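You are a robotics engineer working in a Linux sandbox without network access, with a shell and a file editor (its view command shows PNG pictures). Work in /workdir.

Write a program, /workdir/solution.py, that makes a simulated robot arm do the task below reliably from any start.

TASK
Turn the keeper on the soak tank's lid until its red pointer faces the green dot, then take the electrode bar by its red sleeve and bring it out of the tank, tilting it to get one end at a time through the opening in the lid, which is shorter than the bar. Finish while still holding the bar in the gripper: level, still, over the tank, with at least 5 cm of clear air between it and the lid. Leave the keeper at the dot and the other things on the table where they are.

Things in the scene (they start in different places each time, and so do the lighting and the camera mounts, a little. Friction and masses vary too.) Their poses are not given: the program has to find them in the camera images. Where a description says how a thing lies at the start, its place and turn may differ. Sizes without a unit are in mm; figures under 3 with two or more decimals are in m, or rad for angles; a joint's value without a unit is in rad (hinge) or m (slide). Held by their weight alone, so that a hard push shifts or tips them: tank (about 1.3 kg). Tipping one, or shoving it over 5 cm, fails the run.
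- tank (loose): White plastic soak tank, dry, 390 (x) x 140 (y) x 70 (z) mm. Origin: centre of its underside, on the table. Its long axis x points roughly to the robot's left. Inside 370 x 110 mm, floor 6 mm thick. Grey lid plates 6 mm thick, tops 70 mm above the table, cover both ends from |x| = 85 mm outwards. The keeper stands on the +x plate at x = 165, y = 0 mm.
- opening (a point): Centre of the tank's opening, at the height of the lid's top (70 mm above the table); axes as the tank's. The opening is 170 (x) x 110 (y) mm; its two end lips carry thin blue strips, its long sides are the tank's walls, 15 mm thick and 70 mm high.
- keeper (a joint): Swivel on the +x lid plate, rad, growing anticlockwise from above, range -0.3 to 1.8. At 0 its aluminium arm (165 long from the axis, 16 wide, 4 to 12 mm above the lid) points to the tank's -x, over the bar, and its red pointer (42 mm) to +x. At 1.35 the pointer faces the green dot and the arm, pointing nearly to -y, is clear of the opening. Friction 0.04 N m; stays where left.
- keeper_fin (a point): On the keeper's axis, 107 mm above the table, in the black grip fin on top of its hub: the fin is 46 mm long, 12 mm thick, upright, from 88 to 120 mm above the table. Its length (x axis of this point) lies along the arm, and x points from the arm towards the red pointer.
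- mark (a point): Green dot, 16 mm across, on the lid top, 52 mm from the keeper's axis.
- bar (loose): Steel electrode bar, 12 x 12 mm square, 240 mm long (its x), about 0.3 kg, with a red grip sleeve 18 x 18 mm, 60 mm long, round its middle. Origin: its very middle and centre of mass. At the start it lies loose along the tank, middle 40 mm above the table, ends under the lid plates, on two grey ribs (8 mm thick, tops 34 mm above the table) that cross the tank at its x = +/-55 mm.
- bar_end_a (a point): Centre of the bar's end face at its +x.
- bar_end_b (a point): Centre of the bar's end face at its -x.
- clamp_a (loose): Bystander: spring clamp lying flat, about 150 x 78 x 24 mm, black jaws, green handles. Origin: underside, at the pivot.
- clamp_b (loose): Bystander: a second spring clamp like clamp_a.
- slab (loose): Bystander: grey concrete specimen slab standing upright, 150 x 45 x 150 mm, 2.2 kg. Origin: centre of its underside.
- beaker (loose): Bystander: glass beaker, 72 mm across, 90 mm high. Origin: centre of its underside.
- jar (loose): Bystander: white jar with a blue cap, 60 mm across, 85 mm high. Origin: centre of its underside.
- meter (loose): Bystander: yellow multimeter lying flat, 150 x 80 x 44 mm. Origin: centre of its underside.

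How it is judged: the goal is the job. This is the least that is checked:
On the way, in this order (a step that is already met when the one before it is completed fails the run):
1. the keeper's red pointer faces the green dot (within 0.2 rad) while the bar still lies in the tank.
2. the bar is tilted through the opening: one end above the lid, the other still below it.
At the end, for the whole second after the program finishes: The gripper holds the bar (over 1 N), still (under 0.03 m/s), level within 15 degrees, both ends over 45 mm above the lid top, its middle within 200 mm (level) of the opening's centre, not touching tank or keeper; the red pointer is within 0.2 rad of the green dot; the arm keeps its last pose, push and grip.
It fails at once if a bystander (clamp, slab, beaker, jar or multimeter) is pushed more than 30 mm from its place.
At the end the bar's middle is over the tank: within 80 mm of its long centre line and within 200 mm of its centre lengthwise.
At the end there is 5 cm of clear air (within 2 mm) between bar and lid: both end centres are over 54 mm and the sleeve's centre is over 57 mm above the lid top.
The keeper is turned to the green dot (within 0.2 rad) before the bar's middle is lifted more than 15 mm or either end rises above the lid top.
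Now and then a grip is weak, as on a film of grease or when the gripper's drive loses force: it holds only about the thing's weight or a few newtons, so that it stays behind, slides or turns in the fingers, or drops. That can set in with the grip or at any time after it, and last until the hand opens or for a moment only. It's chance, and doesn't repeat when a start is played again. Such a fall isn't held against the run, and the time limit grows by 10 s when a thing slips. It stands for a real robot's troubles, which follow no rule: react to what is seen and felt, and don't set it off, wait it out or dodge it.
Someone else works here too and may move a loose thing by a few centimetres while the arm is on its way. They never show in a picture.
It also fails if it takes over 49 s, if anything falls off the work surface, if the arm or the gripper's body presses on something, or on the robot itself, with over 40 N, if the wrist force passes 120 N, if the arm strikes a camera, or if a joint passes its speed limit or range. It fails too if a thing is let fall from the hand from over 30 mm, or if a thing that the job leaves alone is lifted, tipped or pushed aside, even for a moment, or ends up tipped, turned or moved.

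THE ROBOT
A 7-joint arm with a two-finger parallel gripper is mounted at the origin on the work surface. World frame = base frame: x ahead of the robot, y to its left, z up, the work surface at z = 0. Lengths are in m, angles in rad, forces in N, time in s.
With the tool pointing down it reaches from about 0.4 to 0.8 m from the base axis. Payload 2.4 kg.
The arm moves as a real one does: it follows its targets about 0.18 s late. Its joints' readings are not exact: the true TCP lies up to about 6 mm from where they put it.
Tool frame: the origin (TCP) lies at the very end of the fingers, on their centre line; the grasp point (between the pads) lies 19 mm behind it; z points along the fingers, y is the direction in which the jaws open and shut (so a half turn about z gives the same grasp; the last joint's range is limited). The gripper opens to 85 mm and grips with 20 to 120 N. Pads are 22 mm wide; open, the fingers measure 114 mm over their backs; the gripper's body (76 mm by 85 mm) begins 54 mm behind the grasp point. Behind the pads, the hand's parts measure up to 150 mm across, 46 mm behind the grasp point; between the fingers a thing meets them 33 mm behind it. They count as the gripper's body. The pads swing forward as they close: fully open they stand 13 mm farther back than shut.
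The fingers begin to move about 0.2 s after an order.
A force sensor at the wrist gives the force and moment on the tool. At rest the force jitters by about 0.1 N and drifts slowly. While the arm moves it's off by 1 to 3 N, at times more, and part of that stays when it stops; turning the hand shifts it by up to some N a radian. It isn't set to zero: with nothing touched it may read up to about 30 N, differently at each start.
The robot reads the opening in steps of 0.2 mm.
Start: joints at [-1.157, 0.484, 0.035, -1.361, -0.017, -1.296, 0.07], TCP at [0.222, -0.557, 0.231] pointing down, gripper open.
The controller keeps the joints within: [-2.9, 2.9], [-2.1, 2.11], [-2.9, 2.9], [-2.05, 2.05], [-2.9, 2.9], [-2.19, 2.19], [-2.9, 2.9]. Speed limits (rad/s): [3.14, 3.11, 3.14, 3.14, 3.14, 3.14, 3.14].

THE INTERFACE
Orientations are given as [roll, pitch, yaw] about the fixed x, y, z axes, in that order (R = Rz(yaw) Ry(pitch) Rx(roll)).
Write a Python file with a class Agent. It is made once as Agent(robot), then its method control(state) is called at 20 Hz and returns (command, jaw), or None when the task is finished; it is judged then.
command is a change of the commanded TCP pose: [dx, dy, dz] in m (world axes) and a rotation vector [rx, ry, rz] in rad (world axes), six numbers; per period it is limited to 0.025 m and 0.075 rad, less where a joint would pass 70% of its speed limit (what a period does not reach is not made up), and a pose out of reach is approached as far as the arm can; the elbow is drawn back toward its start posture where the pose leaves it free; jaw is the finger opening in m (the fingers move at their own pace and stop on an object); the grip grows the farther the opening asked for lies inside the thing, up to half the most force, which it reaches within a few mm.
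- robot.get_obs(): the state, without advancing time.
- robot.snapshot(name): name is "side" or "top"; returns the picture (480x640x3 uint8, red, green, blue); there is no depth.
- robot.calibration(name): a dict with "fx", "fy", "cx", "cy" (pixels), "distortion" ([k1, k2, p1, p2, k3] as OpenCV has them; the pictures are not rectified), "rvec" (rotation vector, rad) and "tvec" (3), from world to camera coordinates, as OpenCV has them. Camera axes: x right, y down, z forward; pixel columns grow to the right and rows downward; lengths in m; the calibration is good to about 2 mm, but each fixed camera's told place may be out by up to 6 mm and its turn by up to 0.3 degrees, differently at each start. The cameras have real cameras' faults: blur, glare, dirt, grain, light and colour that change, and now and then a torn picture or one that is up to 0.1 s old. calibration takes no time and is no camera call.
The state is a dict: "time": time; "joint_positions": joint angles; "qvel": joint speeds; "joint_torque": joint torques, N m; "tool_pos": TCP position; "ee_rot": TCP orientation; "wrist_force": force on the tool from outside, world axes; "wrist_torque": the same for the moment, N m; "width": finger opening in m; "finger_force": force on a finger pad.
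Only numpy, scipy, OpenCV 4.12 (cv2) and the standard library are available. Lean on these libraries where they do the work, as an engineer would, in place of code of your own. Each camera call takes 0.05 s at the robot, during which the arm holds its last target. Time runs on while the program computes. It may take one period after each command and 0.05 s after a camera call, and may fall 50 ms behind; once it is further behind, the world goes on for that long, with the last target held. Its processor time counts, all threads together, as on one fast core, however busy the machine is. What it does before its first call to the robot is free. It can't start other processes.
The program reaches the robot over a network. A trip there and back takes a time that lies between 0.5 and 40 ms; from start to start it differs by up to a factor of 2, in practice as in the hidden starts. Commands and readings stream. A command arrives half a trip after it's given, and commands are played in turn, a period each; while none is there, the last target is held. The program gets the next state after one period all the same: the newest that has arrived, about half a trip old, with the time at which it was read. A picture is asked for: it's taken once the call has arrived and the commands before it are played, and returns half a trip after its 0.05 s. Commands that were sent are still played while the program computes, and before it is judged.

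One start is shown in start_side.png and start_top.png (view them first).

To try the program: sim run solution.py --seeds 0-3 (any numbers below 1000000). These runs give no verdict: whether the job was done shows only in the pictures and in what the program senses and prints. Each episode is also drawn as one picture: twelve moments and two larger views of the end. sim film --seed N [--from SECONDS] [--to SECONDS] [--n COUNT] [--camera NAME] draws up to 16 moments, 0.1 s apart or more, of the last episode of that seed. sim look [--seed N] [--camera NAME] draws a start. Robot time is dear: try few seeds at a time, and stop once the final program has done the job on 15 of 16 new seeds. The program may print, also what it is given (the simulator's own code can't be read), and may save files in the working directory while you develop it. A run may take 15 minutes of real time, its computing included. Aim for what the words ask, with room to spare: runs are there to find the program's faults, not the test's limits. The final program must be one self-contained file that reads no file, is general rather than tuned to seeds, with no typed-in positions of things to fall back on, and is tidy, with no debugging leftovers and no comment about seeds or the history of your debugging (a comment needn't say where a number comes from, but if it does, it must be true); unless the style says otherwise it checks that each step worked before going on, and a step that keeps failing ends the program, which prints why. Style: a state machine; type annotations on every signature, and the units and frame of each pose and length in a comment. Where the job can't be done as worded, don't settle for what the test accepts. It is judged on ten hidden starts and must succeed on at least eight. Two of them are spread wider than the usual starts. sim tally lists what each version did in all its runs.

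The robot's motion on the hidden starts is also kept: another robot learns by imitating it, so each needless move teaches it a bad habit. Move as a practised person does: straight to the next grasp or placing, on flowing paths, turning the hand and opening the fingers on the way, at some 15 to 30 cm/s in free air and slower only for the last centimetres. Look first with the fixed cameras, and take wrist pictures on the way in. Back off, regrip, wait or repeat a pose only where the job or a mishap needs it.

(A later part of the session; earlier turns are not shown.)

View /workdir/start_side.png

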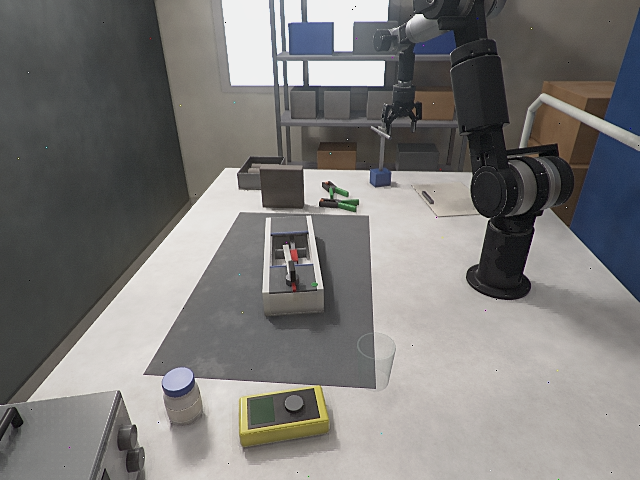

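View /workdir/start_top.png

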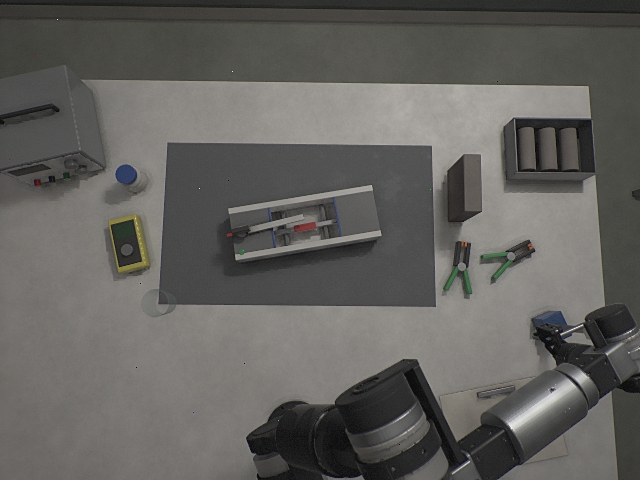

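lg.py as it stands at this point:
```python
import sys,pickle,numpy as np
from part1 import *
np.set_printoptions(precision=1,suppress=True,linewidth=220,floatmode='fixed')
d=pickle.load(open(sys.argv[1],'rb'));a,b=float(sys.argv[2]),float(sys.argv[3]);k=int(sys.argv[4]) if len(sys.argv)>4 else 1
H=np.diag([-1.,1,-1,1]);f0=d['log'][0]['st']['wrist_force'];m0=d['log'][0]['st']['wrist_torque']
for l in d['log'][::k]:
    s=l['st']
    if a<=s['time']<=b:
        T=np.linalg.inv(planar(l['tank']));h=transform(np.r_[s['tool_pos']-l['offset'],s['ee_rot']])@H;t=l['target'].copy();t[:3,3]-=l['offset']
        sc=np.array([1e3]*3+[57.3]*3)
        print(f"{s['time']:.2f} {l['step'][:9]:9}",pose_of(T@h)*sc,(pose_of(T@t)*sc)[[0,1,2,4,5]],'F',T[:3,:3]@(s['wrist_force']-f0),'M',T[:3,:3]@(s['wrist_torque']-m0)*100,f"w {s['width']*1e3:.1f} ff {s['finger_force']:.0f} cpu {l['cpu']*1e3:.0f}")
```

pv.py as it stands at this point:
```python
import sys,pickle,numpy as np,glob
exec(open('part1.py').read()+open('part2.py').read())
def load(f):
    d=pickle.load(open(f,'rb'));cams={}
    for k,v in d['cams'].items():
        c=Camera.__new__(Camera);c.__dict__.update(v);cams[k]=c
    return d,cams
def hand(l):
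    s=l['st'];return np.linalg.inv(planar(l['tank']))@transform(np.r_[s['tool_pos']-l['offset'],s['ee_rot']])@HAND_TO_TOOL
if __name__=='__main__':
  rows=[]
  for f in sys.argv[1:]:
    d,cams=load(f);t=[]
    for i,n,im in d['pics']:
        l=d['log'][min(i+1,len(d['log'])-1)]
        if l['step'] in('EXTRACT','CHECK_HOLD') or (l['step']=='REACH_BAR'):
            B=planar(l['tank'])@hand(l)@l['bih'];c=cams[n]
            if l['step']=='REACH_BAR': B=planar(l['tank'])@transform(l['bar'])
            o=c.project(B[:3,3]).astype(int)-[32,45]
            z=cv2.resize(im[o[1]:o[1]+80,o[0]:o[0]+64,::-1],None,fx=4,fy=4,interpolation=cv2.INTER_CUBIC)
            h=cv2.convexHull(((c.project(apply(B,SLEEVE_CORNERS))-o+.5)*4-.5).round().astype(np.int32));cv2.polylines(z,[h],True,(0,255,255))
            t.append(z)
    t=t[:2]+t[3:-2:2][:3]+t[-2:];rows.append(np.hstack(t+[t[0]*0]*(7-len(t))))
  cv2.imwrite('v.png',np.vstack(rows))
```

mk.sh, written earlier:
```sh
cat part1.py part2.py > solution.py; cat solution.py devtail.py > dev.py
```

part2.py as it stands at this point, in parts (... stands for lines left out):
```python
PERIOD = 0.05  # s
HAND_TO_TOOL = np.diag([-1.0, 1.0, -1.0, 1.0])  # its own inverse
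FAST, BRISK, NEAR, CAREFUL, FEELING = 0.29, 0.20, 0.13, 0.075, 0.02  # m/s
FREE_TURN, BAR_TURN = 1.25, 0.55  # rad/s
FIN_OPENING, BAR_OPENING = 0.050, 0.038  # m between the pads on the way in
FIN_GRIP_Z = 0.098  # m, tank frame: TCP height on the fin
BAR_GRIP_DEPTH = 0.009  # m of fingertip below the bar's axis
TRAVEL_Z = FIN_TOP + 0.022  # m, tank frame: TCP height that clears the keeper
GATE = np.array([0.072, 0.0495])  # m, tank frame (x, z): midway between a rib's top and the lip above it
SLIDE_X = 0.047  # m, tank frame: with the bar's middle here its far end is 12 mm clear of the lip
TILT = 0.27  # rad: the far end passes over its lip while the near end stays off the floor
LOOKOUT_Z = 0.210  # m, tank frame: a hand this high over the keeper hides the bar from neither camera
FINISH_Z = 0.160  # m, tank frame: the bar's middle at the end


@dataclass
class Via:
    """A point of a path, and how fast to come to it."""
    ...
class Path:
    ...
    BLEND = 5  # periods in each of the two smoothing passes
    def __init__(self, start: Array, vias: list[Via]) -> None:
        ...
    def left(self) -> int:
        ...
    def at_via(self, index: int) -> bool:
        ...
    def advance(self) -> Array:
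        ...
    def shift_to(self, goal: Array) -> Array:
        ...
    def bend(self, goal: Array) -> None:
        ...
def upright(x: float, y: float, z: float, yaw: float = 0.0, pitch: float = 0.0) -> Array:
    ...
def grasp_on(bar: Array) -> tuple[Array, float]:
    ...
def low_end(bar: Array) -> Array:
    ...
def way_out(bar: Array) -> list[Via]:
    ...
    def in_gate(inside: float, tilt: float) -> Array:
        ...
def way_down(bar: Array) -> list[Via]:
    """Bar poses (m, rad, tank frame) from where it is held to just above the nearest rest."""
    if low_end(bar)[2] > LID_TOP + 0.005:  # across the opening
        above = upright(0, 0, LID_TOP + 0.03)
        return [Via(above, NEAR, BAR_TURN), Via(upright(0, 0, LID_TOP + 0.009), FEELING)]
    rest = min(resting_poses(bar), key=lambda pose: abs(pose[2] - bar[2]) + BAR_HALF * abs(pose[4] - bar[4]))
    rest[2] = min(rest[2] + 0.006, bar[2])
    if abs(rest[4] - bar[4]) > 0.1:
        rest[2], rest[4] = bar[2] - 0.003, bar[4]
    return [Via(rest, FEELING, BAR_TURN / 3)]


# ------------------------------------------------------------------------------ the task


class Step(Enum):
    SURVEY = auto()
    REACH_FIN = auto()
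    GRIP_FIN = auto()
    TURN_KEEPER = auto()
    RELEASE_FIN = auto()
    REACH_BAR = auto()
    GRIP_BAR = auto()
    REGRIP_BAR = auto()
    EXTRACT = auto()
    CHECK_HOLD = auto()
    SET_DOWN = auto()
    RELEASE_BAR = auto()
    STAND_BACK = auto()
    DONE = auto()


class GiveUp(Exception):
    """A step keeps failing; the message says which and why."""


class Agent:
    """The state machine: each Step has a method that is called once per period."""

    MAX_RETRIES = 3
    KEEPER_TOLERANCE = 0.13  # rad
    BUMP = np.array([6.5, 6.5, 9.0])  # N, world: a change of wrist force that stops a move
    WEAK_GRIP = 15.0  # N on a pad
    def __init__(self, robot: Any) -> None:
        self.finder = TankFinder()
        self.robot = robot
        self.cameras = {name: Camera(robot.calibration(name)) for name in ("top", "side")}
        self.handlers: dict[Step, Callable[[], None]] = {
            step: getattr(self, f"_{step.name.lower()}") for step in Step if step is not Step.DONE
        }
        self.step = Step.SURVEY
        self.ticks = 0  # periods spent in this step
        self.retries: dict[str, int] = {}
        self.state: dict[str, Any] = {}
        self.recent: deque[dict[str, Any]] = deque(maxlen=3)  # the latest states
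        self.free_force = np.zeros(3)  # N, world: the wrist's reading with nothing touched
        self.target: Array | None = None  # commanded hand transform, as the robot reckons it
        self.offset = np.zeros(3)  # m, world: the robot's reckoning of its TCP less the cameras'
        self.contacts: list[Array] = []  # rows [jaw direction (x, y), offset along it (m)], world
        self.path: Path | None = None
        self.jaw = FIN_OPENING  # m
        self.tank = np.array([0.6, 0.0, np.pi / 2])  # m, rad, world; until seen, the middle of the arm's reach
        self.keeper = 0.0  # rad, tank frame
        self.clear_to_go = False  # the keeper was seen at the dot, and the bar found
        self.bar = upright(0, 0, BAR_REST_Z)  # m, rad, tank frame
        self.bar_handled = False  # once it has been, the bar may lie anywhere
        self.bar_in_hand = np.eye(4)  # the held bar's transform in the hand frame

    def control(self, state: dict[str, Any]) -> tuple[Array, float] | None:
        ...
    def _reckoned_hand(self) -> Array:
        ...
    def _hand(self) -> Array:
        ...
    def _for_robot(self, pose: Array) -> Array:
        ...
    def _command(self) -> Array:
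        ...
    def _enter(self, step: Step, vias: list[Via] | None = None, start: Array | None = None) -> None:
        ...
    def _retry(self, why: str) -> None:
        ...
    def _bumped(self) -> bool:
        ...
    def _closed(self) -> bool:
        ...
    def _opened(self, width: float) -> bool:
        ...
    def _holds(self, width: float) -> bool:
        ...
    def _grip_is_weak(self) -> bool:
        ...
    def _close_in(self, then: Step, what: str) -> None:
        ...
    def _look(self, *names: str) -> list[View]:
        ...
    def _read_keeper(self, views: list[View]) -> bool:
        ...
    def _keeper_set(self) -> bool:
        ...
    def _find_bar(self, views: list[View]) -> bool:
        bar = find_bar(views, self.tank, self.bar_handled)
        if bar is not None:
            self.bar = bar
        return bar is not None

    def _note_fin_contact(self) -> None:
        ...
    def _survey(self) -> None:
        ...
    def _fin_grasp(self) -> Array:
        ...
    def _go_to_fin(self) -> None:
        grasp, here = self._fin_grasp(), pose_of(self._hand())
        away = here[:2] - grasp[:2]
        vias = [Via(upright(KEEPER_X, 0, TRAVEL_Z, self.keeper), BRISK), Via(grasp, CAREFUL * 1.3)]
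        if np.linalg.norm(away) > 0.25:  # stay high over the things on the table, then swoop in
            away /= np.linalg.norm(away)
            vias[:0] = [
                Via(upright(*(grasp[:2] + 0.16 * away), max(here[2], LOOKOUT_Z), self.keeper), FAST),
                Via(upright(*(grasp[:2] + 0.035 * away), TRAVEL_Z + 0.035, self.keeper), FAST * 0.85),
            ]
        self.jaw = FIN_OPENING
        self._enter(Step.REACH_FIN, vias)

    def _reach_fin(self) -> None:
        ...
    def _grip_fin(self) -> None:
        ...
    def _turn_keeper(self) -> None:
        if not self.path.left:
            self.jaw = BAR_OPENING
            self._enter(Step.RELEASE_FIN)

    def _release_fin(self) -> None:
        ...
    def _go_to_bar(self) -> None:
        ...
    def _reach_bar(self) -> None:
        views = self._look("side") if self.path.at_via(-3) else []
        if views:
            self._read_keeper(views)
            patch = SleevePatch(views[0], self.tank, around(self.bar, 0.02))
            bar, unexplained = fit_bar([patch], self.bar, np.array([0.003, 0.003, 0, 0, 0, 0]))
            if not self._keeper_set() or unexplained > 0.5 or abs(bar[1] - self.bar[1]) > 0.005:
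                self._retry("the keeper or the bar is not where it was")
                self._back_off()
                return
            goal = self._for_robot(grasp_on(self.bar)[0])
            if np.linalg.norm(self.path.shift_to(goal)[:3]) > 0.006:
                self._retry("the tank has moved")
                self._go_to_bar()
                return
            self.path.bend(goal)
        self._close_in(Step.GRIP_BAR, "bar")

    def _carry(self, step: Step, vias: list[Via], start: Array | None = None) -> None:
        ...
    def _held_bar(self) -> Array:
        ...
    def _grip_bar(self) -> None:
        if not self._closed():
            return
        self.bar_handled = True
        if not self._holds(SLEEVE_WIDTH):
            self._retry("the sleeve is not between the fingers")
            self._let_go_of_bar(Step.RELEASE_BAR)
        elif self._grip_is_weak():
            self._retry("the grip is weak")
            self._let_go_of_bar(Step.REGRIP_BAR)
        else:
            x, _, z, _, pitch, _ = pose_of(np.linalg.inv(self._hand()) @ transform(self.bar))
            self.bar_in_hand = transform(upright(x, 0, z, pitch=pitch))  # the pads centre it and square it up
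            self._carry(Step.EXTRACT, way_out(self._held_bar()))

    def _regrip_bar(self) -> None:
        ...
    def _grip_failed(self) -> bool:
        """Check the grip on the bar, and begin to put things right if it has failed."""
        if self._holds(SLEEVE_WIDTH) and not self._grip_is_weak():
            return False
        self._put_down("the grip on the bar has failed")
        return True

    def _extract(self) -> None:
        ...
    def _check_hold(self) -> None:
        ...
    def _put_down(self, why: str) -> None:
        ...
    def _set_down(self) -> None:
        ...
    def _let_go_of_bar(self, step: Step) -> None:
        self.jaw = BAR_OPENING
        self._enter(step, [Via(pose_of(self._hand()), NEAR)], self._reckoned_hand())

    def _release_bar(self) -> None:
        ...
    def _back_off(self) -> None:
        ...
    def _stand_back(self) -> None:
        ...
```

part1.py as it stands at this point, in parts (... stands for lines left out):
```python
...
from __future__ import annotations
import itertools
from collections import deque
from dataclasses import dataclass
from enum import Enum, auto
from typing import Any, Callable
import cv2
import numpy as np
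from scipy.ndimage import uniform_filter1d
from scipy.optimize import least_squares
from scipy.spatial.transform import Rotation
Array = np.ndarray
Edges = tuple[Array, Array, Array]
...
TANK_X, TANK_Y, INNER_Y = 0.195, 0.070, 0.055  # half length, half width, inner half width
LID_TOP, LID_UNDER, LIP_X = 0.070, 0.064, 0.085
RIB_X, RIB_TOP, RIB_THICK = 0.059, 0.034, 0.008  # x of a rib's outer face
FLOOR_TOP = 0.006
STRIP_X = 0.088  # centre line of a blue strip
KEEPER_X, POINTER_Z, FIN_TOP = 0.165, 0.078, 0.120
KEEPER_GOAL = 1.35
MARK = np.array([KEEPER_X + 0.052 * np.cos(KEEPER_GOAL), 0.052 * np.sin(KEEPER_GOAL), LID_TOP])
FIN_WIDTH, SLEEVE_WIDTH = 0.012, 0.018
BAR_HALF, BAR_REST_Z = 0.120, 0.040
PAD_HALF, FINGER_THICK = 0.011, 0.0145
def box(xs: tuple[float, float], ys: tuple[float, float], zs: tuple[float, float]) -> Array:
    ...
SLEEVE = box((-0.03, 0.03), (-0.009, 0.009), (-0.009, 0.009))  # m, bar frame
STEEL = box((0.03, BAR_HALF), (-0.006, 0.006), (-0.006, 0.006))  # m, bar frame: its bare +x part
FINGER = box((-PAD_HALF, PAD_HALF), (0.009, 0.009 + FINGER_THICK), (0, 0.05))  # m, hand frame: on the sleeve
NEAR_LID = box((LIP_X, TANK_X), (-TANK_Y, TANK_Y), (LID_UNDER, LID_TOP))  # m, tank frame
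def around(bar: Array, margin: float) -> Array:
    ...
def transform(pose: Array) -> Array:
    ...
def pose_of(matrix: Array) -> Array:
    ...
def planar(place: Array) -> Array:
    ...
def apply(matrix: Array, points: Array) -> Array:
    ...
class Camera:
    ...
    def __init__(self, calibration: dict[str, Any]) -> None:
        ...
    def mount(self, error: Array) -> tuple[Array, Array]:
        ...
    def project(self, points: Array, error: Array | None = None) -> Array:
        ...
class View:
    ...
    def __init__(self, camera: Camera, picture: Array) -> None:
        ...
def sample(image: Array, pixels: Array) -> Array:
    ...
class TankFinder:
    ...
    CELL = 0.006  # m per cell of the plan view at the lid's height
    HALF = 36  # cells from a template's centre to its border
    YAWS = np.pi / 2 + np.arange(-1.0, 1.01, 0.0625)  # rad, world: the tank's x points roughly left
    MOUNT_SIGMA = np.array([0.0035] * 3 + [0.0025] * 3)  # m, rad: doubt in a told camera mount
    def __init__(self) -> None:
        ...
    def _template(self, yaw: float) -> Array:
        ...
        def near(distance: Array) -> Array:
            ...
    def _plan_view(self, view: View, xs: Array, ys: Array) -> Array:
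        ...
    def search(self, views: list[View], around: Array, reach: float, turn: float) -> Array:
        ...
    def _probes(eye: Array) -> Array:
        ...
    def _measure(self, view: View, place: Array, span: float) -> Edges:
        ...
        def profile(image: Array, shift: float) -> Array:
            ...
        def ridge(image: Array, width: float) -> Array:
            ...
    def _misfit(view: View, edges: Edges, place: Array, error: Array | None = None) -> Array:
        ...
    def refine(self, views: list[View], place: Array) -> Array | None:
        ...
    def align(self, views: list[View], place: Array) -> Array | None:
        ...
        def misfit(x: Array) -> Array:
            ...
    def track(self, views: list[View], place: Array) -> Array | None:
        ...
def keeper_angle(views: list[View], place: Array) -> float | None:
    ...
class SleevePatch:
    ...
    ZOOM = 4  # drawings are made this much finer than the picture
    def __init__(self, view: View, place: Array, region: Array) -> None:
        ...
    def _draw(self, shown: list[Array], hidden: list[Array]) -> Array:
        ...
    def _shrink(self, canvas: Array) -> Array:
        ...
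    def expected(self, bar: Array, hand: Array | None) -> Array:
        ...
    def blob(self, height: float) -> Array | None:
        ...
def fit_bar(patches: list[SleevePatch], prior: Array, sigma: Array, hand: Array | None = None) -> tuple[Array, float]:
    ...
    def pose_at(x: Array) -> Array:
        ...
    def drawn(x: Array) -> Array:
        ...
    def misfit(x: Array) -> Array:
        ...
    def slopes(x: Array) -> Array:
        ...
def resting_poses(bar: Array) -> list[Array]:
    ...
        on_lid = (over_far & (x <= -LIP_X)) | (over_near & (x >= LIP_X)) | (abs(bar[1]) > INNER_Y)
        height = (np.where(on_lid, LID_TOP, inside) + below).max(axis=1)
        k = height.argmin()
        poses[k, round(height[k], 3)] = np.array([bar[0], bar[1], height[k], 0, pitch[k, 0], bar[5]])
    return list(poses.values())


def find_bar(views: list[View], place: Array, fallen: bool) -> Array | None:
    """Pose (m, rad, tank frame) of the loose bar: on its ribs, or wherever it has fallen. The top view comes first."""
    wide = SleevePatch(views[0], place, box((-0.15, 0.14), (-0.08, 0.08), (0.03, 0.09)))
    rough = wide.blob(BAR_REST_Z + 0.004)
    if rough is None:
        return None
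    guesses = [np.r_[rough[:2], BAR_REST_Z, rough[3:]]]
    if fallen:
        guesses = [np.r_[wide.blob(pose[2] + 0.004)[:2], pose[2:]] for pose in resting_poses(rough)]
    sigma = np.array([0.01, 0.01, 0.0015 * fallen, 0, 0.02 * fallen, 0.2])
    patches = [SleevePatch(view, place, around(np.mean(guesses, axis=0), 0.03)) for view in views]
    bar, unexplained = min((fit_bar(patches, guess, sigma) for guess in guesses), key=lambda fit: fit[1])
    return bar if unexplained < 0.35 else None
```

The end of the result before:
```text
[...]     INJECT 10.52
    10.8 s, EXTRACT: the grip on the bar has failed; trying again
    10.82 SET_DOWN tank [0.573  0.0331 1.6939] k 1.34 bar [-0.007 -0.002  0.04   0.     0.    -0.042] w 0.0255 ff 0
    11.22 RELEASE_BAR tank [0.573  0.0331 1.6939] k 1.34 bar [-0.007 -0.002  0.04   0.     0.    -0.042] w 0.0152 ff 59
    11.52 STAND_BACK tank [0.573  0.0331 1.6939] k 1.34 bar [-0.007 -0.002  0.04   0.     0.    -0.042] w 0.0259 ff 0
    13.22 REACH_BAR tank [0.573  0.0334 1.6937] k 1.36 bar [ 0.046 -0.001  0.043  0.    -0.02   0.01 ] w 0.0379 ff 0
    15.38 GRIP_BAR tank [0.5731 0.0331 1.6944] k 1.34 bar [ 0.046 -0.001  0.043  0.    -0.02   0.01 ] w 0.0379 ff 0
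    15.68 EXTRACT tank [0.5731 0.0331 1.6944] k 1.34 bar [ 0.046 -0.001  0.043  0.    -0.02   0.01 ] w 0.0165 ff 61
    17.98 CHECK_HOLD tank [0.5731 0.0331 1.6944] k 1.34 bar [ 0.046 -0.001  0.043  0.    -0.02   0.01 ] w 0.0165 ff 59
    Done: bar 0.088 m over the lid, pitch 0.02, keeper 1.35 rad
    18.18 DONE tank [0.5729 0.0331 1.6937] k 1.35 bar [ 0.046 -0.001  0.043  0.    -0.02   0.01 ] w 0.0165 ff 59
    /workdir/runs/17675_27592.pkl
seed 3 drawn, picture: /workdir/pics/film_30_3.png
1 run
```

```bash
cd /workdir; python3 lg.py runs/17602_25042.pkl 16.2 18.0; python3 lg.py runs/17602_25042.pkl 21.8 23.9 2; cat > fv.py <<'E'
from pv import *
T=[]
for f in sys.argv[1:]:
    d,cams=load(f)
    for i,n,im in d['pics']:
        l=d['log'][i]
        if l['step'] in('STAND_BACK','CHECK_HOLD'):
            B=planar(l['tank'])@(transform(l['bar']) if l['step']=='STAND_BACK' else hand(l)@l['bih']);c=cams[n]
            o=c.project(B[:3,3]).astype(int)-[60,50]
            z=cv2.resize(im[o[1]:o[1]+100,o[0]:o[0]+120,::-1],None,fx=3,fy=3,interpolation=cv2.INTER_CUBIC)
            for S in(SLEEVE,box((-.12,.12),(-.006,.006),(-.006,.006))):
                h=cv2.convexHull(((c.project(apply(B,S))-o+.5)*3-.5).round().astype(np.int32));cv2.polylines(z,[h],True,(0,255,255))
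            T.append(z)
T+=[T[0]*0]*(-len(T)%5)
cv2.imwrite('v.png',np.vstack([np.hstack(T[i:i+5]) for i in range(0,len(T),5)]))
E
python3 fv.py runs/17602_25042.pkl runs/17536* runs/17638* runs/17675*
```

View /workdir/v.png

```text
16.20 REACH_BAR [24.9 -1.4 46.6  0.0  0.0  1.1] [24.5 -1.6 40.5  0.0  1.1] F [ 0.3  0.9 -0.1] M [-2.7  0.9  3.2] w 37.9 ff 0 cpu 0
16.25 REACH_BAR [24.8 -1.4 44.7  0.0  0.0  1.1] [24.5 -1.6 40.5  0.0  1.1] F [ 0.2  0.3 -0.6] M [-1.3  0.1  3.9] w 37.9 ff 0 cpu 0
16.30 GRIP_BAR  [24.7 -1.5 43.4  0.0  0.0  1.1] [24.5 -1.6 40.5  0.0  1.1] F [ 0.4  0.2 -0.1] M [-1.4  0.8  4.3] w 37.9 ff 0 cpu 0
16.35 GRIP_BAR  [24.6 -1.5 42.6  0.0  0.0  1.1] [24.5 -1.6 40.5  0.0  1.1] F [-0.2  0.5 -0.1] M [-1.0 -0.4  6.3] w 34.4 ff 0 cpu 0
16.40 GRIP_BAR  [24.6 -1.6 42.2 -0.0  0.1  1.1] [24.5 -1.6 40.5  0.0  1.1] F [-0.1  0.2 -0.1] M [-1.4  0.6  4.9] w 27.2 ff 0 cpu 0
16.45 GRIP_BAR  [24.5 -1.5 41.9  0.0  0.1  1.1] [24.5 -1.6 40.5  0.0  1.1] F [0.1 4.6 2.6] M [89.6  1.8 -0.5] w 19.8 ff 3 cpu 0
16.50 GRIP_BAR  [24.4 -2.0 42.0 -0.1  0.1  1.1] [24.5 -1.6 40.5  0.0  1.1] F [-0.0  1.9  8.5] M [31.0 -1.8  8.0] w 16.5 ff 61 cpu 0
16.55 GRIP_BAR  [24.4 -2.0 42.0 -0.1  0.1  1.1] [24.5 -1.6 40.7  0.0  1.1] F [0.7 1.7 7.1] M [23.0 -9.7  9.4] w 16.5 ff 61 cpu 1
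16.60 EXTRACT   [24.4 -2.0 42.0 -0.1  0.1  1.1] [24.5 -1.6 41.1  0.1  1.0] F [0.6 1.5 7.0] M [ 22.5 -11.0   8.2] w 16.5 ff 61 cpu 0
16.65 EXTRACT   [24.4 -2.0 42.0 -0.1  0.1  1.1] [24.5 -1.5 42.0  0.3  1.0] F [0.6 1.4 7.1] M [24.1 -9.8  9.1] w 16.5 ff 61 cpu 0
16.70 EXTRACT   [24.4 -2.1 42.0 -0.1  0.1  1.1] [24.5 -1.3 43.5  0.5  0.9] F [0.7 0.5 5.4] M [ -0.4 -12.8  -1.8] w 16.5 ff 61 cpu 0
16.75 EXTRACT   [24.3 -2.1 41.9 -0.1  0.1  1.0] [24.2 -1.1 45.6  0.9  0.7] F [1.3 0.0 1.9] M [-12.1 -25.7   1.1] w 17.4 ff 25 cpu 0
16.80 EXTRACT   [24.2 -2.1 41.9 -0.1  0.1  1.0] [23.4 -0.8 48.2  1.3  0.5] F [1.4 0.1 0.4] M [ -2.8 -27.8   3.0] w 17.6 ff 19 cpu 0
16.85 EXTRACT   [23.9 -1.9 42.1 -0.1  0.3  0.9] [21.7 -0.5 50.9  1.7  0.4] F [ 0.9 -0.7 -1.3] M [-15.2 -18.7   5.9] w 17.6 ff 18 cpu 0
16.90 EXTRACT   [23.3 -1.0 42.4  0.1  0.5  0.8] [19.1 -0.3 53.7  2.0  0.2] F [ 0.2 -0.6 -1.9] M [-10.0 -11.1   5.0] w 17.6 ff 18 cpu 0
16.95 EXTRACT   [22.7 -0.1 43.4  0.2  0.8  0.7] [15.2 -0.2 56.2  2.3  0.1] F [ 0.2 -0.2 -0.9] M [-11.1  -8.9   6.1] w 17.6 ff 17 cpu 0
17.00 EXTRACT   [21.9  0.6 45.2  0.3  1.2  0.6] [10.4 -0.1 58.4  2.4  0.0] F [ 0.4 -0.1 -1.2] M [-9.6 -8.5  5.7] w 17.6 ff 16 cpu 0
17.05 EXTRACT   [20.8  0.8 47.9  0.2  1.5  0.5] [ 4.8 -0.0 60.3  2.5  0.0] F [ 0.6 -0.0 -1.7] M [ -5.9 -10.6   5.0] w 17.6 ff 15 cpu 0
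17.10 EXTRACT   [19.0  0.7 50.8  0.2  1.8  0.4] [-1.2  0.0 62.1  2.5  0.0] F [ 1.1  0.6 -1.3] M [  4.8 -12.9   6.6] w 17.6 ff 14 cpu 1
17.15 EXTRACT   [16.5  0.6 53.8  0.1  2.0  0.3] [-7.5  0.0 63.9  2.5  0.0] F [ 1.2 -0.0 -1.2] M [  8.4 -10.9   8.0] w 17.6 ff 12 cpu 0
17.20 EXTRACT   [13.4  0.4 56.5  0.1  2.2  0.3] [13.4  0.4 56.4  2.2  0.3] F [ 1.5  0.9 -1.6] M [  9.0 -18.9   5.7] w 17.4 ff 14 cpu 3
17.25 SET_DOWN  [ 9.3  0.3 58.9  0.0  2.3  0.3] [13.4  0.4 56.3  2.2  0.3] F [ 1.5  1.2 -1.3] M [ 12.2 -25.5   6.1] w 17.2 ff 17 cpu 0
17.30 SET_DOWN  [ 5.1 -0.1 60.9 -0.0  2.4  0.1] [13.4  0.4 56.1  2.2  0.3] F [-0.4 -0.2 -1.3] M [ -0.3 -18.3   7.1] w 14.8 ff 63 cpu 0
17.35 SET_DOWN  [ 4.1 -0.3 61.2 -0.1  2.5  0.0] [13.4  0.4 55.7  2.1  0.3] F [-1.1  0.1 -1.2] M [-5.2  6.6  5.9] w 14.6 ff 59 cpu 0
17.40 SET_DOWN  [ 5.0 -0.1 60.9 -0.0  2.5 -0.0] [13.4  0.4 55.1  2.0  0.3] F [-0.8  0.3  0.7] M [-1.9  0.2  6.1] w 14.6 ff 59 cpu 0
17.45 SET_DOWN  [ 6.5 -0.2 60.4 -0.1  2.5  0.0] [13.4  0.4 54.3  1.9  0.3] F [-0.4  0.4  6.2] M [ 1.3 24.4  5.5] w 14.6 ff 60 cpu 0
17.50 SET_DOWN  [ 6.8 -0.2 60.2 -0.0  2.5  0.1] [13.4  0.4 53.5  1.8  0.3] F [-5.1  2.0 12.2] M [ 34.3 110.6   3.4] w 14.6 ff 61 cpu 0
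17.55 SET_DOWN  [ 6.8 -0.3 60.1 -0.0  2.6  0.0] [ 6.8 -0.3 60.1  2.6  0.0] F [-4.8  2.7 14.1] M [ 46.9 103.8   2.1] w 14.6 ff 61 cpu 0
17.60 RELEASE_B [ 6.8 -0.3 60.1 -0.1  2.6  0.1] [ 6.8 -0.3 60.1  2.6  0.0] F [-6.9  3.8 16.5] M [ 69.1 145.2   1.4] w 14.6 ff 61 cpu 0
17.65 RELEASE_B [ 6.8 -0.4 60.0 -0.1  2.5  0.0] [ 6.8 -0.3 60.1  2.6  0.0] F [-5.6  4.1 16.4] M [ 74.9 119.2   0.4] w 14.6 ff 61 cpu 0
17.70 RELEASE_B [ 6.8 -0.4 60.1 -0.1  2.5  0.0] [ 6.8 -0.3 60.1  2.6  0.0] F [-4.0  3.9 14.4] M [75.2 92.2  1.6] w 14.6 ff 61 cpu 0
17.75 RELEASE_B [ 6.7 -0.4 60.2 -0.1  2.6  0.1] [ 6.8 -0.3 60.1  2.6  0.0] F [-2.9  2.6  8.8] M [48.3 60.5  3.2] w 14.6 ff 60 cpu 0
17.80 RELEASE_B [ 6.7 -0.4 60.1 -0.1  2.6  0.0] [ 6.8 -0.3 60.1  2.6  0.0] F [-0.7  0.4 -0.2] M [-2.1  4.1  5.2] w 18.1 ff 0 cpu 0
17.85 RELEASE_B [ 6.9 -0.4 60.2 -0.1  2.6  0.0] [ 6.9 -0.4 60.4  2.6  0.0] F [ 0.4 -0.1  0.5] M [-3.1 -5.6  4.6] w 25.3 ff 0 cpu 2
17.90 STAND_BAC [ 6.8 -0.4 60.2 -0.1  2.6  0.0] [ 6.9 -0.4 61.2  2.5  0.0] F [ 0.1 -0.0  0.2] M [-1.4 -3.1  5.5] w 32.9 ff 0 cpu 0
17.95 STAND_BAC [ 6.8 -0.3 60.2 -0.1  2.6  0.0] [ 6.9 -0.4 62.8  2.5  0.0] F [ 0.0  0.2 -0.1] M [-2.1 -1.3  4.5] w 37.7 ff 0 cpu 0
18.00 STAND_BAC [ 6.6 -0.2 60.2 -0.0  2.6  0.0] [ 6.9 -0.4 65.4  2.4  0.0] F [0.2 0.3 0.2] M [-3.0 -3.9  4.4] w 37.9 ff 0 cpu 0
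21.85 GRIP_BAR  [24.3 -0.7 42.1 -0.0  0.0  1.7] [24.3 -0.7 40.5  0.0  1.7] F [-0.2  0.1  0.3] M [-1.1  1.5  5.0] w 27.2 ff 0 cpu 0
21.95 GRIP_BAR  [24.1 -1.1 42.0 -0.1  0.1  1.7] [24.3 -0.7 40.5  0.0  1.7] F [-0.1  1.2  7.7] M [19.4  3.3  6.6] w 16.5 ff 61 cpu 0
22.05 EXTRACT   [24.1 -1.1 42.0 -0.1  0.1  1.7] [24.3 -0.6 41.1  0.1  1.6] F [0.5 0.9 6.3] M [ 11.9 -13.0   7.0] w 16.5 ff 61 cpu 0
22.15 EXTRACT   [24.1 -1.1 41.9 -0.1  0.1  1.7] [24.3 -0.5 43.5  0.5  1.3] F [0.7 1.1 6.5] M [ 12.9 -14.1   7.2] w 16.5 ff 61 cpu 0
22.25 EXTRACT   [24.1 -1.0 42.0 -0.1  0.1  1.5] [23.1 -0.3 48.2  1.3  0.8] F [1.8 0.4 4.5] M [  9.7 -37.0  12.2] w 16.5 ff 61 cpu 0
22.35 EXTRACT   [23.6 -0.1 42.4  0.1  0.5  1.3] [18.8 -0.1 53.7  2.1  0.3] F [ 0.8 -0.1 -0.6] M [-13.5 -35.2   2.7] w 16.5 ff 60 cpu 1
22.45 EXTRACT   [21.7  1.5 45.0  0.3  1.2  0.9] [10.1 -0.0 58.4  2.5  0.1] F [-0.2  0.1 -3.7] M [-0.1 -2.9  5.0] w 16.5 ff 60 cpu 0
22.55 EXTRACT   [18.6  1.0 50.5  0.2  1.8  0.5] [-1.6 -0.0 62.2  2.5 -0.0] F [ 0.4  0.1 -3.7] M [-0.8 -7.8  6.6] w 16.5 ff 60 cpu 1
22.65 EXTRACT   [12.9  0.4 56.3  0.1  2.3  0.3] [-14.1   0.0  65.6   2.5  -0.0] F [-0.3  0.8 -2.3] M [ -2.8 -11.0   6.2] w 16.5 ff 60 cpu 0
22.75 EXTRACT   [ 3.5  0.0 61.0  0.0  2.5  0.2] [-26.5  -0.0  69.2   2.5  -0.0] F [-0.2 -0.3 -3.4] M [  0.2 -10.1   4.7] w 16.5 ff 60 cpu 0
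22.85 EXTRACT   [-8.9 -0.5 65.2 -0.1  2.6  0.1] [-37.4  -0.0  74.2   2.1  -0.0] F [ 0.6 -0.6 -3.2] M [-1.3 -6.4  5.2] w 16.5 ff 60 cpu 0
22.95 EXTRACT   [-22.1  -0.7  69.1  -0.1   2.6   0.1] [-44.8   0.0  82.5   0.9  -0.0] F [ 0.5 -0.6 -2.1] M [-1.9 -5.8  4.4] w 16.5 ff 60 cpu 0
23.05 EXTRACT   [-34.8   0.2  73.6   0.0   2.3  -0.1] [-47.8   0.0  95.1  -1.5  -0.0] F [-0.4 -0.2 -4.5] M [-2.8  1.5  7.2] w 16.5 ff 60 cpu 0
23.15 EXTRACT   [-43.1   1.4  80.3   0.2   1.2  -0.1] [-48.1   0.0 110.2  -4.4  -0.0] F [-0.9  0.5 -4.5] M [-0.8  3.6  4.6] w 16.5 ff 60 cpu 0
23.25 EXTRACT   [-46.9   1.1  91.3   0.2  -0.8  -0.1] [-47.7  -0.0 125.7  -7.5  -0.0] F [-0.1  0.6 -3.8] M [-3.4  4.4  5.2] w 16.5 ff 60 cpu 0
23.35 EXTRACT   [-48.8   0.9 105.1   0.2  -3.3  -0.2] [-47.3  -0.0 139.2 -10.3  -0.0] F [-0.8  2.0 -3.0] M [-2.1 11.3  5.5] w 16.5 ff 60 cpu 0
23.45 EXTRACT   [-49.5   0.7 120.0   0.1  -6.2  -0.2] [-47.1  -0.0 148.2 -12.0  -0.0] F [ 0.1  0.9 -3.0] M [-2.5 19.4  5.0] w 16.5 ff 60 cpu 0
23.55 EXTRACT   [-49.9   0.4 133.7   0.1  -8.8  -0.2] [-47.0  -0.0 151.9 -12.8  -0.0] F [-0.5  0.6 -3.1] M [-1.3 23.7  5.6] w 16.5 ff 60 cpu 0
23.65 EXTRACT   [-50.1   0.0 144.1  -0.0 -10.8  -0.2] [-47.0  -0.0 152.6 -12.9  -0.0] F [-0.5  1.7 -3.0] M [-2.2 30.4  5.2] w 16.5 ff 60 cpu 0
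23.75 CHECK_HOL [-49.4  -0.0 149.6  -0.0 -12.0  -0.2] [-47.0  -0.0 152.6 -12.9  -0.0] F [-0.8  0.4 -3.2] M [-1.8 31.6  3.7] w 16.5 ff 60 cpu 0
23.85 CHECK_HOL [-48.2   0.2 151.6   0.0 -12.5  -0.1] [-47.0  -0.0 152.6 -12.9  -0.0] F [-0.6  0.3 -3.5] M [-1.1 33.4  6.3] w 16.5 ff 60 cpu 0
```

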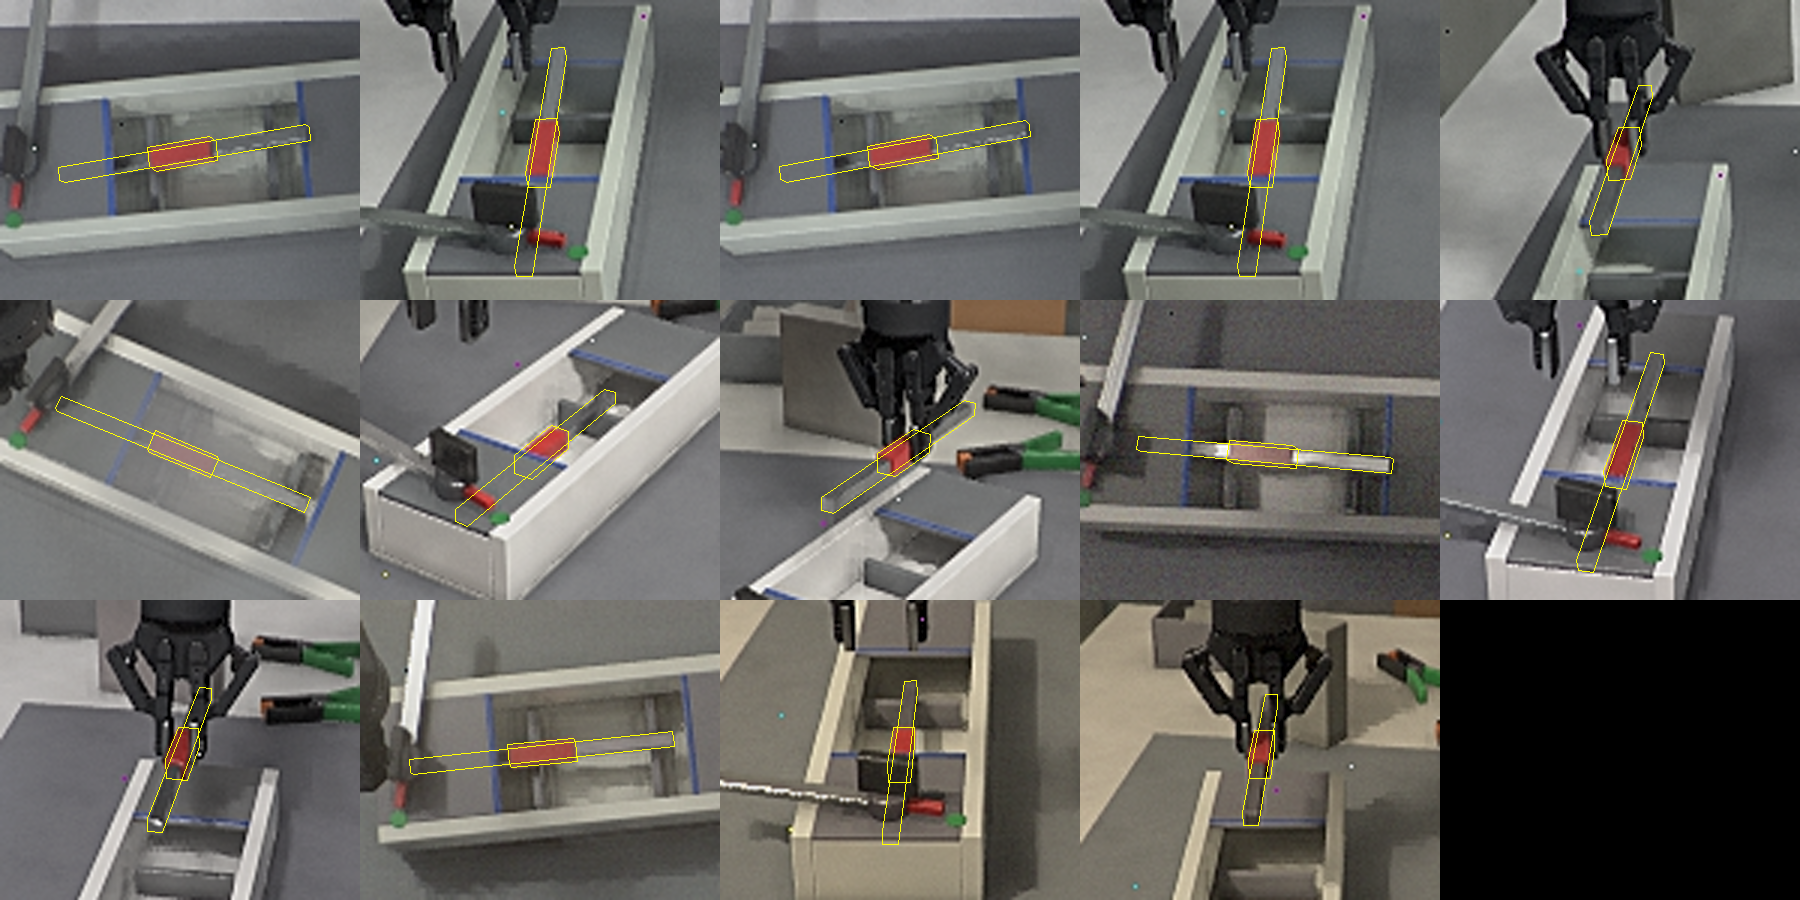

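```bash
cd /workdir; python3 - <<'E'
s=open('part2.py').read()
s=s.replace("WEAK_GRIP = 15.0  # N on a pad","WEAK_GRIP = 40.0  # N on a pad; a sound grip gives 60")
s=s.replace("LOOKOUT_Z = 0.210  # m, tank frame: a hand this high over the keeper hides the bar from neither camera","CRUISE_Z = 0.210  # m, tank frame: TCP height that clears everything on the table\nLOOKOUT_Z = 0.250  # m, tank frame: a hand this high over the keeper hides the bar from neither camera\nLOOKOUT_REACH = 0.68  # m from the base axis that the arm easily reaches at that height")
s=s.replace("max(here[2], LOOKOUT_Z), self.keeper","max(here[2], CRUISE_Z), self.keeper")
s=s.replace('''        self.jaw = BAR_OPENING
        vias = [Via(risen, NEAR), Via(upright(KEEPER_X, 0, LOOKOUT_Z, here[5]), FAST * 0.85)]
''','''        lookout = apply(planar(self.tank), np.array([KEEPER_X, 0, LOOKOUT_Z]))  # m, world
        lookout[:2] *= min(1, LOOKOUT_REACH / np.linalg.norm(lookout[:2]))
        lookout = apply(np.linalg.inv(planar(self.tank)), lookout)  # m, tank frame
        self.jaw = BAR_OPENING
        vias = [Via(risen, NEAR), Via(upright(*lookout, here[5]), FAST * 0.85)]
''')
s=s.replace('''        if self._holds(SLEEVE_WIDTH) and not self._grip_is_weak():
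            return False
''','''        on_edge = self.state["width"] < self.grip_width - 0.001  # the pads sink in farther on the sleeve's edge
        if self._holds(SLEEVE_WIDTH) and not on_edge and not self._grip_is_weak():
            return False
''')
s=s.replace("            self._carry(Step.EXTRACT,","            self.grip_width = self.state[\"width\"]\n            self._carry(Step.EXTRACT,")
s=s.replace("        self.bar_in_hand = np.eye(4)","        self.grip_width = SLEEVE_WIDTH  # m: the jaws' reading when they took the bar\n        self.bar_in_hand = np.eye(4)")
open('part2.py','w').write(s)
E
sh mk.sh
mkinj(){ cat dev.py > inj_$1.py; printf 'class Agent(Agent):\n    done=()\n    def once(s,k,c):\n        if c and k not in s.done:\n            s.done+=(k,);print("INJECT",k);return True\n    def hook(s,st,out):\n%s\n        return out\n' "$3" >> inj_$1.py; sim run inj_$1.py --seeds $2 | grep -v -e 'GRIP_FIN tank' -e 'RELEASE_FIN tank' -e printed | sed 's/ off .*bar/ bar/' > inj_$1.txt; }
mkinj e 5 '        if s.once(1,s.step is Step.REACH_FIN and s.path.tick==s.path.via_ticks[0]+2):
            s.tank=s.tank+[.03,-.02,.08];s.path.bend(s._for_robot(s._fin_grasp()))
        if s.once(2,s.step is Step.REACH_BAR):
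            s.tank=s.tank+[-.025,.02,.08];s._go_to_bar()
        if s.once(3,s.step is Step.CHECK_HOLD and s.ticks==3): s._put_down("test")' 
mkinj f 9 '        if s.step is Step.TURN_KEEPER and s.ticks>10 and not s.retries: return out[0],.03
        if s.step is Step.CHECK_HOLD and len(s.done)<6:
            s.done+=(0,)
            if s.ticks>=3: s.ticks=2
            return out[0],.03'
mkinj g 10 '        if s.once(1,s.step is Step.EXTRACT): s.left=70
        if getattr(s,"left",0) and s.step in(Step.EXTRACT,Step.SET_DOWN):
            s.left-=1
            if s.left<32: return out[0],.0172
        else: s.left=0'
cat inj_[efg].txt
```

```text
seed 5: ran (22.95 s, 0.07 s of it while the program computed)
  peaks (forces smoothed over 0.04 s; joint_speed as a share of its limit): {'wrist_N': 12.77, 'joint_speed': 0.36}
    0.00 REACH_FIN tank [0.6323 0.0351 1.6527] k -0.13 bar [0.   0.   0.04 0.   0.   0.  ] w 0.0855 ff 0
    INJECT 1
    3.6 s, REACH_FIN: the tank has moved; trying again
    5.33 TURN_KEEPER tank [0.6319 0.0346 1.661 ] k -0.13 bar [0.   0.   0.04 0.   0.   0.  ] w 0.0107 ff 60
    INJECT 2
    7.30 REACH_BAR tank [0.6079 0.0559 1.7267] k 1.34 bar [-0.007 -0.003  0.04   0.     0.    -0.055] w 0.0204 ff 0
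    8.9 s, REACH_BAR: the tank has moved; trying again
    10.38 GRIP_BAR tank [0.6332 0.0354 1.6507] k 1.36 bar [-0.007 -0.003  0.04   0.     0.    -0.055] w 0.0379 ff 0
    10.68 EXTRACT tank [0.6332 0.0354 1.6507] k 1.36 bar [-0.007 -0.003  0.04   0.     0.    -0.055] w 0.0165 ff 62
    13.63 CHECK_HOLD tank [0.6332 0.0354 1.6507] k 1.36 bar [-0.007 -0.003  0.04   0.     0.    -0.055] w 0.0165 ff 60
    INJECT 3
    13.8 s, CHECK_HOLD: test; trying again
    13.78 SET_DOWN tank [0.6332 0.0354 1.6507] k 1.36 bar [-0.007 -0.003  0.04   0.     0.    -0.055] w 0.0165 ff 60
    15.88 RELEASE_BAR tank [0.6332 0.0354 1.6507] k 1.36 bar [-0.007 -0.003  0.04   0.     0.    -0.055] w 0.0165 ff 60
    16.18 STAND_BACK tank [0.6332 0.0354 1.6507] k 1.36 bar [-0.007 -0.003  0.04   0.     0.    -0.055] w 0.0261 ff 0
    17.93 REACH_BAR tank [0.6329 0.0361 1.6469] k 1.37 bar [ 0.    -0.002  0.075  0.     0.02   0.012] w 0.0379 ff 0
    20.12 GRIP_BAR tank [0.6332 0.0356 1.6489] k 1.37 bar [ 0.    -0.002  0.075  0.     0.02   0.012] w 0.0379 ff 0
    20.42 EXTRACT tank [0.6332 0.0356 1.6489] k 1.37 bar [ 0.    -0.002  0.075  0.     0.02   0.012] w 0.0165 ff 62
    21.37 CHECK_HOLD tank [0.6332 0.0356 1.6489] k 1.37 bar [ 0.    -0.002  0.075  0.     0.02   0.012] w 0.0165 ff 60
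    Done: bar 0.089 m over the lid, pitch 0.04, keeper 1.37 rad
    21.57 DONE tank [0.6331 0.0356 1.6495] k 1.37 bar [ 0.    -0.002  0.075  0.     0.02   0.012] w 0.0165 ff 60
    /workdir/runs/17811_28837.pkl
seed 5 drawn, picture: /workdir/pics/film_31_5.png
1 run
seed 9: ran (24.27 s, 0.05 s of it while the program computed)
  peaks (forces smoothed over 0.04 s; joint_speed as a share of its limit): {'wrist_N': 15.27, 'joint_speed': 0.37}
    0.00 REACH_FIN tank [ 0.5284 -0.0599  1.7733] k -0.15 bar [0.   0.   0.04 0.   0.   0.  ] w 0.0855 ff 0
    4.32 TURN_KEEPER tank [ 0.5299 -0.0609  1.7653] k -0.15 bar [0.   0.   0.04 0.   0.   0.  ] w 0.0107 ff 60
    6.2 s, RELEASE_FIN: the pointer is not at the dot, or the bar is hidden; trying again
    6.22 STAND_BACK tank [ 0.5328 -0.0588  1.735 ] k 0.71 bar [0.   0.   0.04 0.   0.   0.  ] w 0.0314 ff 0
    7.42 REACH_FIN tank [ 0.533  -0.0589  1.7357] k 0.71 bar [0.   0.   0.04 0.   0.   0.  ] w 0.0379 ff 0
    9.43 TURN_KEEPER tank [ 0.5338 -0.0577  1.7228] k 0.71 bar [0.   0.   0.04 0.   0.   0.  ] w 0.0107 ff 61
    10.68 REACH_BAR tank [ 0.534  -0.0556  1.7166] k 1.33 bar [0.004 0.007 0.04  0.    0.    0.055] w 0.0191 ff 0
    13.19 GRIP_BAR tank [ 0.5344 -0.0563  1.7199] k 1.35 bar [0.004 0.007 0.04  0.    0.    0.055] w 0.0379 ff 0
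    13.49 EXTRACT tank [ 0.5344 -0.0563  1.7199] k 1.35 bar [0.004 0.007 0.04  0.    0.    0.055] w 0.0166 ff 61
    16.29 CHECK_HOLD tank [ 0.5344 -0.0563  1.7199] k 1.35 bar [0.004 0.007 0.04  0.    0.    0.055] w 0.0166 ff 59
    16.6 s, CHECK_HOLD: the grip on the bar has failed; trying again
    16.59 SET_DOWN tank [ 0.5344 -0.0563  1.7199] k 1.35 bar [0.004 0.007 0.04  0.    0.    0.055] w 0.0274 ff 0
    16.99 STAND_BACK tank [ 0.5344 -0.0563  1.7199] k 1.35 bar [0.004 0.007 0.04  0.    0.    0.055] w 0.0043 ff 0
    18.44 REACH_BAR tank [ 0.5339 -0.0547  1.7171] k 1.35 bar [ 0.025 -0.003  0.05   0.     0.226 -0.007] w 0.0379 ff 0
    20.70 GRIP_BAR tank [ 0.5341 -0.0558  1.7194] k 1.35 bar [ 0.025 -0.003  0.05   0.     0.226 -0.007] w 0.0379 ff 0
    21.00 EXTRACT tank [ 0.5341 -0.0558  1.7194] k 1.35 bar [ 0.025 -0.003  0.05   0.     0.226 -0.007] w 0.0165 ff 61
    22.70 CHECK_HOLD tank [ 0.5341 -0.0558  1.7194] k 1.35 bar [ 0.025 -0.003  0.05   0.     0.226 -0.007] w 0.0165 ff 59
    Done: bar 0.087 m over the lid, pitch 0.07, keeper 1.37 rad
    22.90 DONE tank [ 0.534  -0.0555  1.7194] k 1.37 bar [ 0.025 -0.003  0.05   0.     0.226 -0.007] w 0.0165 ff 59
    /workdir/runs/17880_30238.pkl
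seed 9 drawn, picture: /workdir/pics/film_32_9.png
1 run
seed 10: ran (20.48 s, 0.1 s of it while the program computed)
  peaks (forces smoothed over 0.04 s; joint_speed as a share of its limit): {'wrist_N': 17.72, 'joint_speed': 0.36}
    0.00 REACH_FIN tank [ 0.5118 -0.0571  1.2742] k 0.01 bar [0.   0.   0.04 0.   0.   0.  ] w 0.0855 ff 0
    4.40 TURN_KEEPER tank [ 0.511  -0.0574  1.2844] k 0.01 bar [0.   0.   0.04 0.   0.   0.  ] w 0.0107 ff 60
    6.25 REACH_BAR tank [ 0.5129 -0.0556  1.2654] k 1.36 bar [ 0.    -0.008  0.04   0.     0.     0.046] w 0.0191 ff 0
    8.77 GRIP_BAR tank [ 0.5133 -0.0554  1.2684] k 1.40 bar [ 0.    -0.008  0.04   0.     0.     0.046] w 0.0379 ff 0
    INJECT 1
    9.07 EXTRACT tank [ 0.5133 -0.0554  1.2684] k 1.40 bar [ 0.    -0.008  0.04   0.     0.     0.046] w 0.0165 ff 62
    11.3 s, EXTRACT: the grip on the bar has failed; trying again
    11.32 SET_DOWN tank [ 0.5133 -0.0554  1.2684] k 1.40 bar [ 0.    -0.008  0.04   0.     0.     0.046] w 0.0174 ff 28
    12.42 RELEASE_BAR tank [ 0.5133 -0.0554  1.2684] k 1.40 bar [ 0.    -0.008  0.04   0.     0.     0.046] w 0.0174 ff 28
    12.72 STAND_BACK tank [ 0.5133 -0.0554  1.2684] k 1.40 bar [ 0.    -0.008  0.04   0.     0.     0.046] w 0.0281 ff 0
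    14.67 REACH_BAR tank [ 0.513  -0.0553  1.2658] k 1.38 bar [ 0.024 -0.001  0.049  0.     0.226  0.008] w 0.0379 ff 0
    16.91 GRIP_BAR tank [ 0.5136 -0.0554  1.2693] k 1.41 bar [ 0.024 -0.001  0.049  0.     0.226  0.008] w 0.0379 ff 0
    17.21 EXTRACT tank [ 0.5136 -0.0554  1.2693] k 1.41 bar [ 0.024 -0.001  0.049  0.     0.226  0.008] w 0.0165 ff 61
    18.91 CHECK_HOLD tank [ 0.5136 -0.0554  1.2693] k 1.41 bar [ 0.024 -0.001  0.049  0.     0.226  0.008] w 0.0165 ff 59
    Done: bar 0.085 m over the lid, pitch -0.07, keeper 1.41 rad
    19.11 DONE tank [ 0.5132 -0.0552  1.2665] k 1.41 bar [ 0.024 -0.001  0.049  0.     0.226  0.008] w 0.0165 ff 59
    /workdir/runs/17926_31747.pkl
seed 10 drawn, picture: /workdir/pics/film_33_10.png
1 run
```

```bash
cd /workdir; python3 - <<'E'
s=open('part1.py').read()
a=s.index("def find_bar(")
s=s[:a]+'''def find_bar(views: list[View], place: Array, fallen: bool) -> Array | None:
    """Pose (m, rad, tank frame) of the loose bar: on its ribs or, if it may have fallen, wherever it rests."""
    for view in views:
        wide = SleevePatch(view, place, box((-0.15, 0.14), (-0.08, 0.08), (0.03, 0.09)))
        rough = wide.blob(BAR_REST_Z + 0.004)
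        if rough is None:
            continue
        guesses = [np.r_[rough[:2], BAR_REST_Z, rough[3:]]]
        if fallen:
            guesses = [np.r_[wide.blob(pose[2] + 0.004)[:2], pose[2:]] for pose in resting_poses(rough)]
        sigma = np.array([0.01, 0.01, 0.0015 * fallen, 0, 0.02 * fallen, 0.2])  # m, rad
        patches = [SleevePatch(each, place, around(np.mean(guesses, axis=0), 0.03)) for each in views]
        patches = [patch for patch in patches if patch.red.any()] or patches
        bar, unexplained = min((fit_bar(patches, guess, sigma) for guess in guesses), key=lambda fit: fit[1])
        if unexplained < 0.35:
            return bar
    return None
'''
open('part1.py','w').write(s)
s=open('part2.py').read()
s=s.replace("rest[2], rest[4] = bar[2] - 0.003, bar[4]","rest[2], rest[4] = min(bar[2] - 0.003, rest[2] + 0.01), bar[4]")
s=s.replace('''            if not self._keeper_set() or unexplained > 0.5 or abs(bar[1] - self.bar[1]) > 0.005:
''','''            astray = unexplained > 0.5 or abs(bar[1] - self.bar[1]) > 0.005
            if not self._keeper_set() or (astray and not self.bar_confirmed):
''')
s=s.replace('''        if bar is not None:
            self.bar = bar
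''','''        if bar is not None:
            self.bar_confirmed = len(views) > 1 and np.linalg.norm(bar[:3] - self.bar[:3]) < 0.004
            self.bar = bar
''')
s=s.replace("        self.bar_handled = False","        self.bar_confirmed = False  # a second look, with both cameras, found it in the same place\n        self.bar_handled = False")
open('part2.py','w').write(s)
E
sh mk.sh; cat > t5.py <<'E'
from pv import *
F=TankFinder();R={}
for f in sorted(glob.glob('runs/17*')):
    d,cams=load(f)
    for i,n,im in d['pics']:
        l=d['log'][i];v=View(cams[n],im);p=l['tank']
        if l['step']=='REACH_BAR' and d['log'][i]['tank'][0]!=p[0]: continue
        e=F._measure(v,p,2.5);ok=np.abs(F._misfit(v,e,p))<1;lw=e[0][:,3]!=0
        r=R.setdefault((l['step'],n),[]);row=[(ok&lw).sum(),(ok&~lw).sum()]
        a=np.arange(-.7,2.2,.02);ra=np.linspace(.028,.039,5)[:,None];x,y=KEEPER_X+ra*np.cos(a),ra*np.sin(a)
        red=sample(v.red,v.camera.project(apply(planar(p),np.dstack([x,y,x*0+POINTER_Z])))).mean(0);row.append(red.max()-np.median(red))
        B=pose_of(hand(l)@l['bih']) if l['step']=='CHECK_HOLD' else l['bar'];u=v.camera.project(apply(planar(p),B[:3])).astype(int)
        w=v.red[u[1]-25:u[1]+25,u[0]-25:u[0]+25];row.append(cv2.blur(w-np.median(w),(3,3)).max())
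        P=SleevePatch(v,p,around(B,.025))
        row.append(-fit_bar([P],pose_of(l['bih']),np.array([.002,.002,.008,0,.25,0]),hand(l))[1] if l['step']=='CHECK_HOLD' else -fit_bar([P],B,np.array([.003,.003,0,0,0,0]))[1])
        r.append(row)
np.set_printoptions(precision=2,suppress=True)
for k,r in R.items(): print(k,len(r),'min',np.min(r,0),'med',np.median(r,0))
E
python3 t5.py
```

```text
('SURVEY', 'top') 15 min [21.   35.    0.35  0.32 -0.37] med [21.   48.    0.5   0.64 -0.07]
('SURVEY', 'side') 15 min [20.   38.    0.71  0.33 -0.45] med [24.   48.    0.94  0.82 -0.11]
('REACH_FIN', 'side') 33 min [16.   37.    0.72  0.33 -0.42] med [24.   47.    0.91  0.8  -0.1 ]
('GRIP_FIN', 'side') 16 min [12.   33.    0.64  0.24 -1.  ] med [18.   38.    0.92  1.01 -0.49]
('RELEASE_FIN', 'top') 16 min [18.   33.    0.46  0.33 -0.02] med [21.   45.    0.66  0.7  -0.01]
('RELEASE_FIN', 'side') 16 min [15.   34.    0.62  0.37 -1.  ] med [19.   39.    0.87  1.02 -0.11]
('REACH_BAR', 'side') 25 min [17.   40.    0.66  0.84 -0.03] med [23.   43.    0.93  1.03 -0.02]
('CHECK_HOLD', 'side') 15 min [18.   42.    0.65  0.77 -0.11] med [23.   46.    0.93  1.15 -0.02]
('STAND_BACK', 'top') 9 min [21.   30.    0.55  0.22 -0.02] med [21.   45.    0.67  0.67 -0.01]
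('STAND_BACK', 'side') 9 min [23.   42.    0.69  0.85 -0.03] med [24.   45.    0.96  0.97 -0.01]
```

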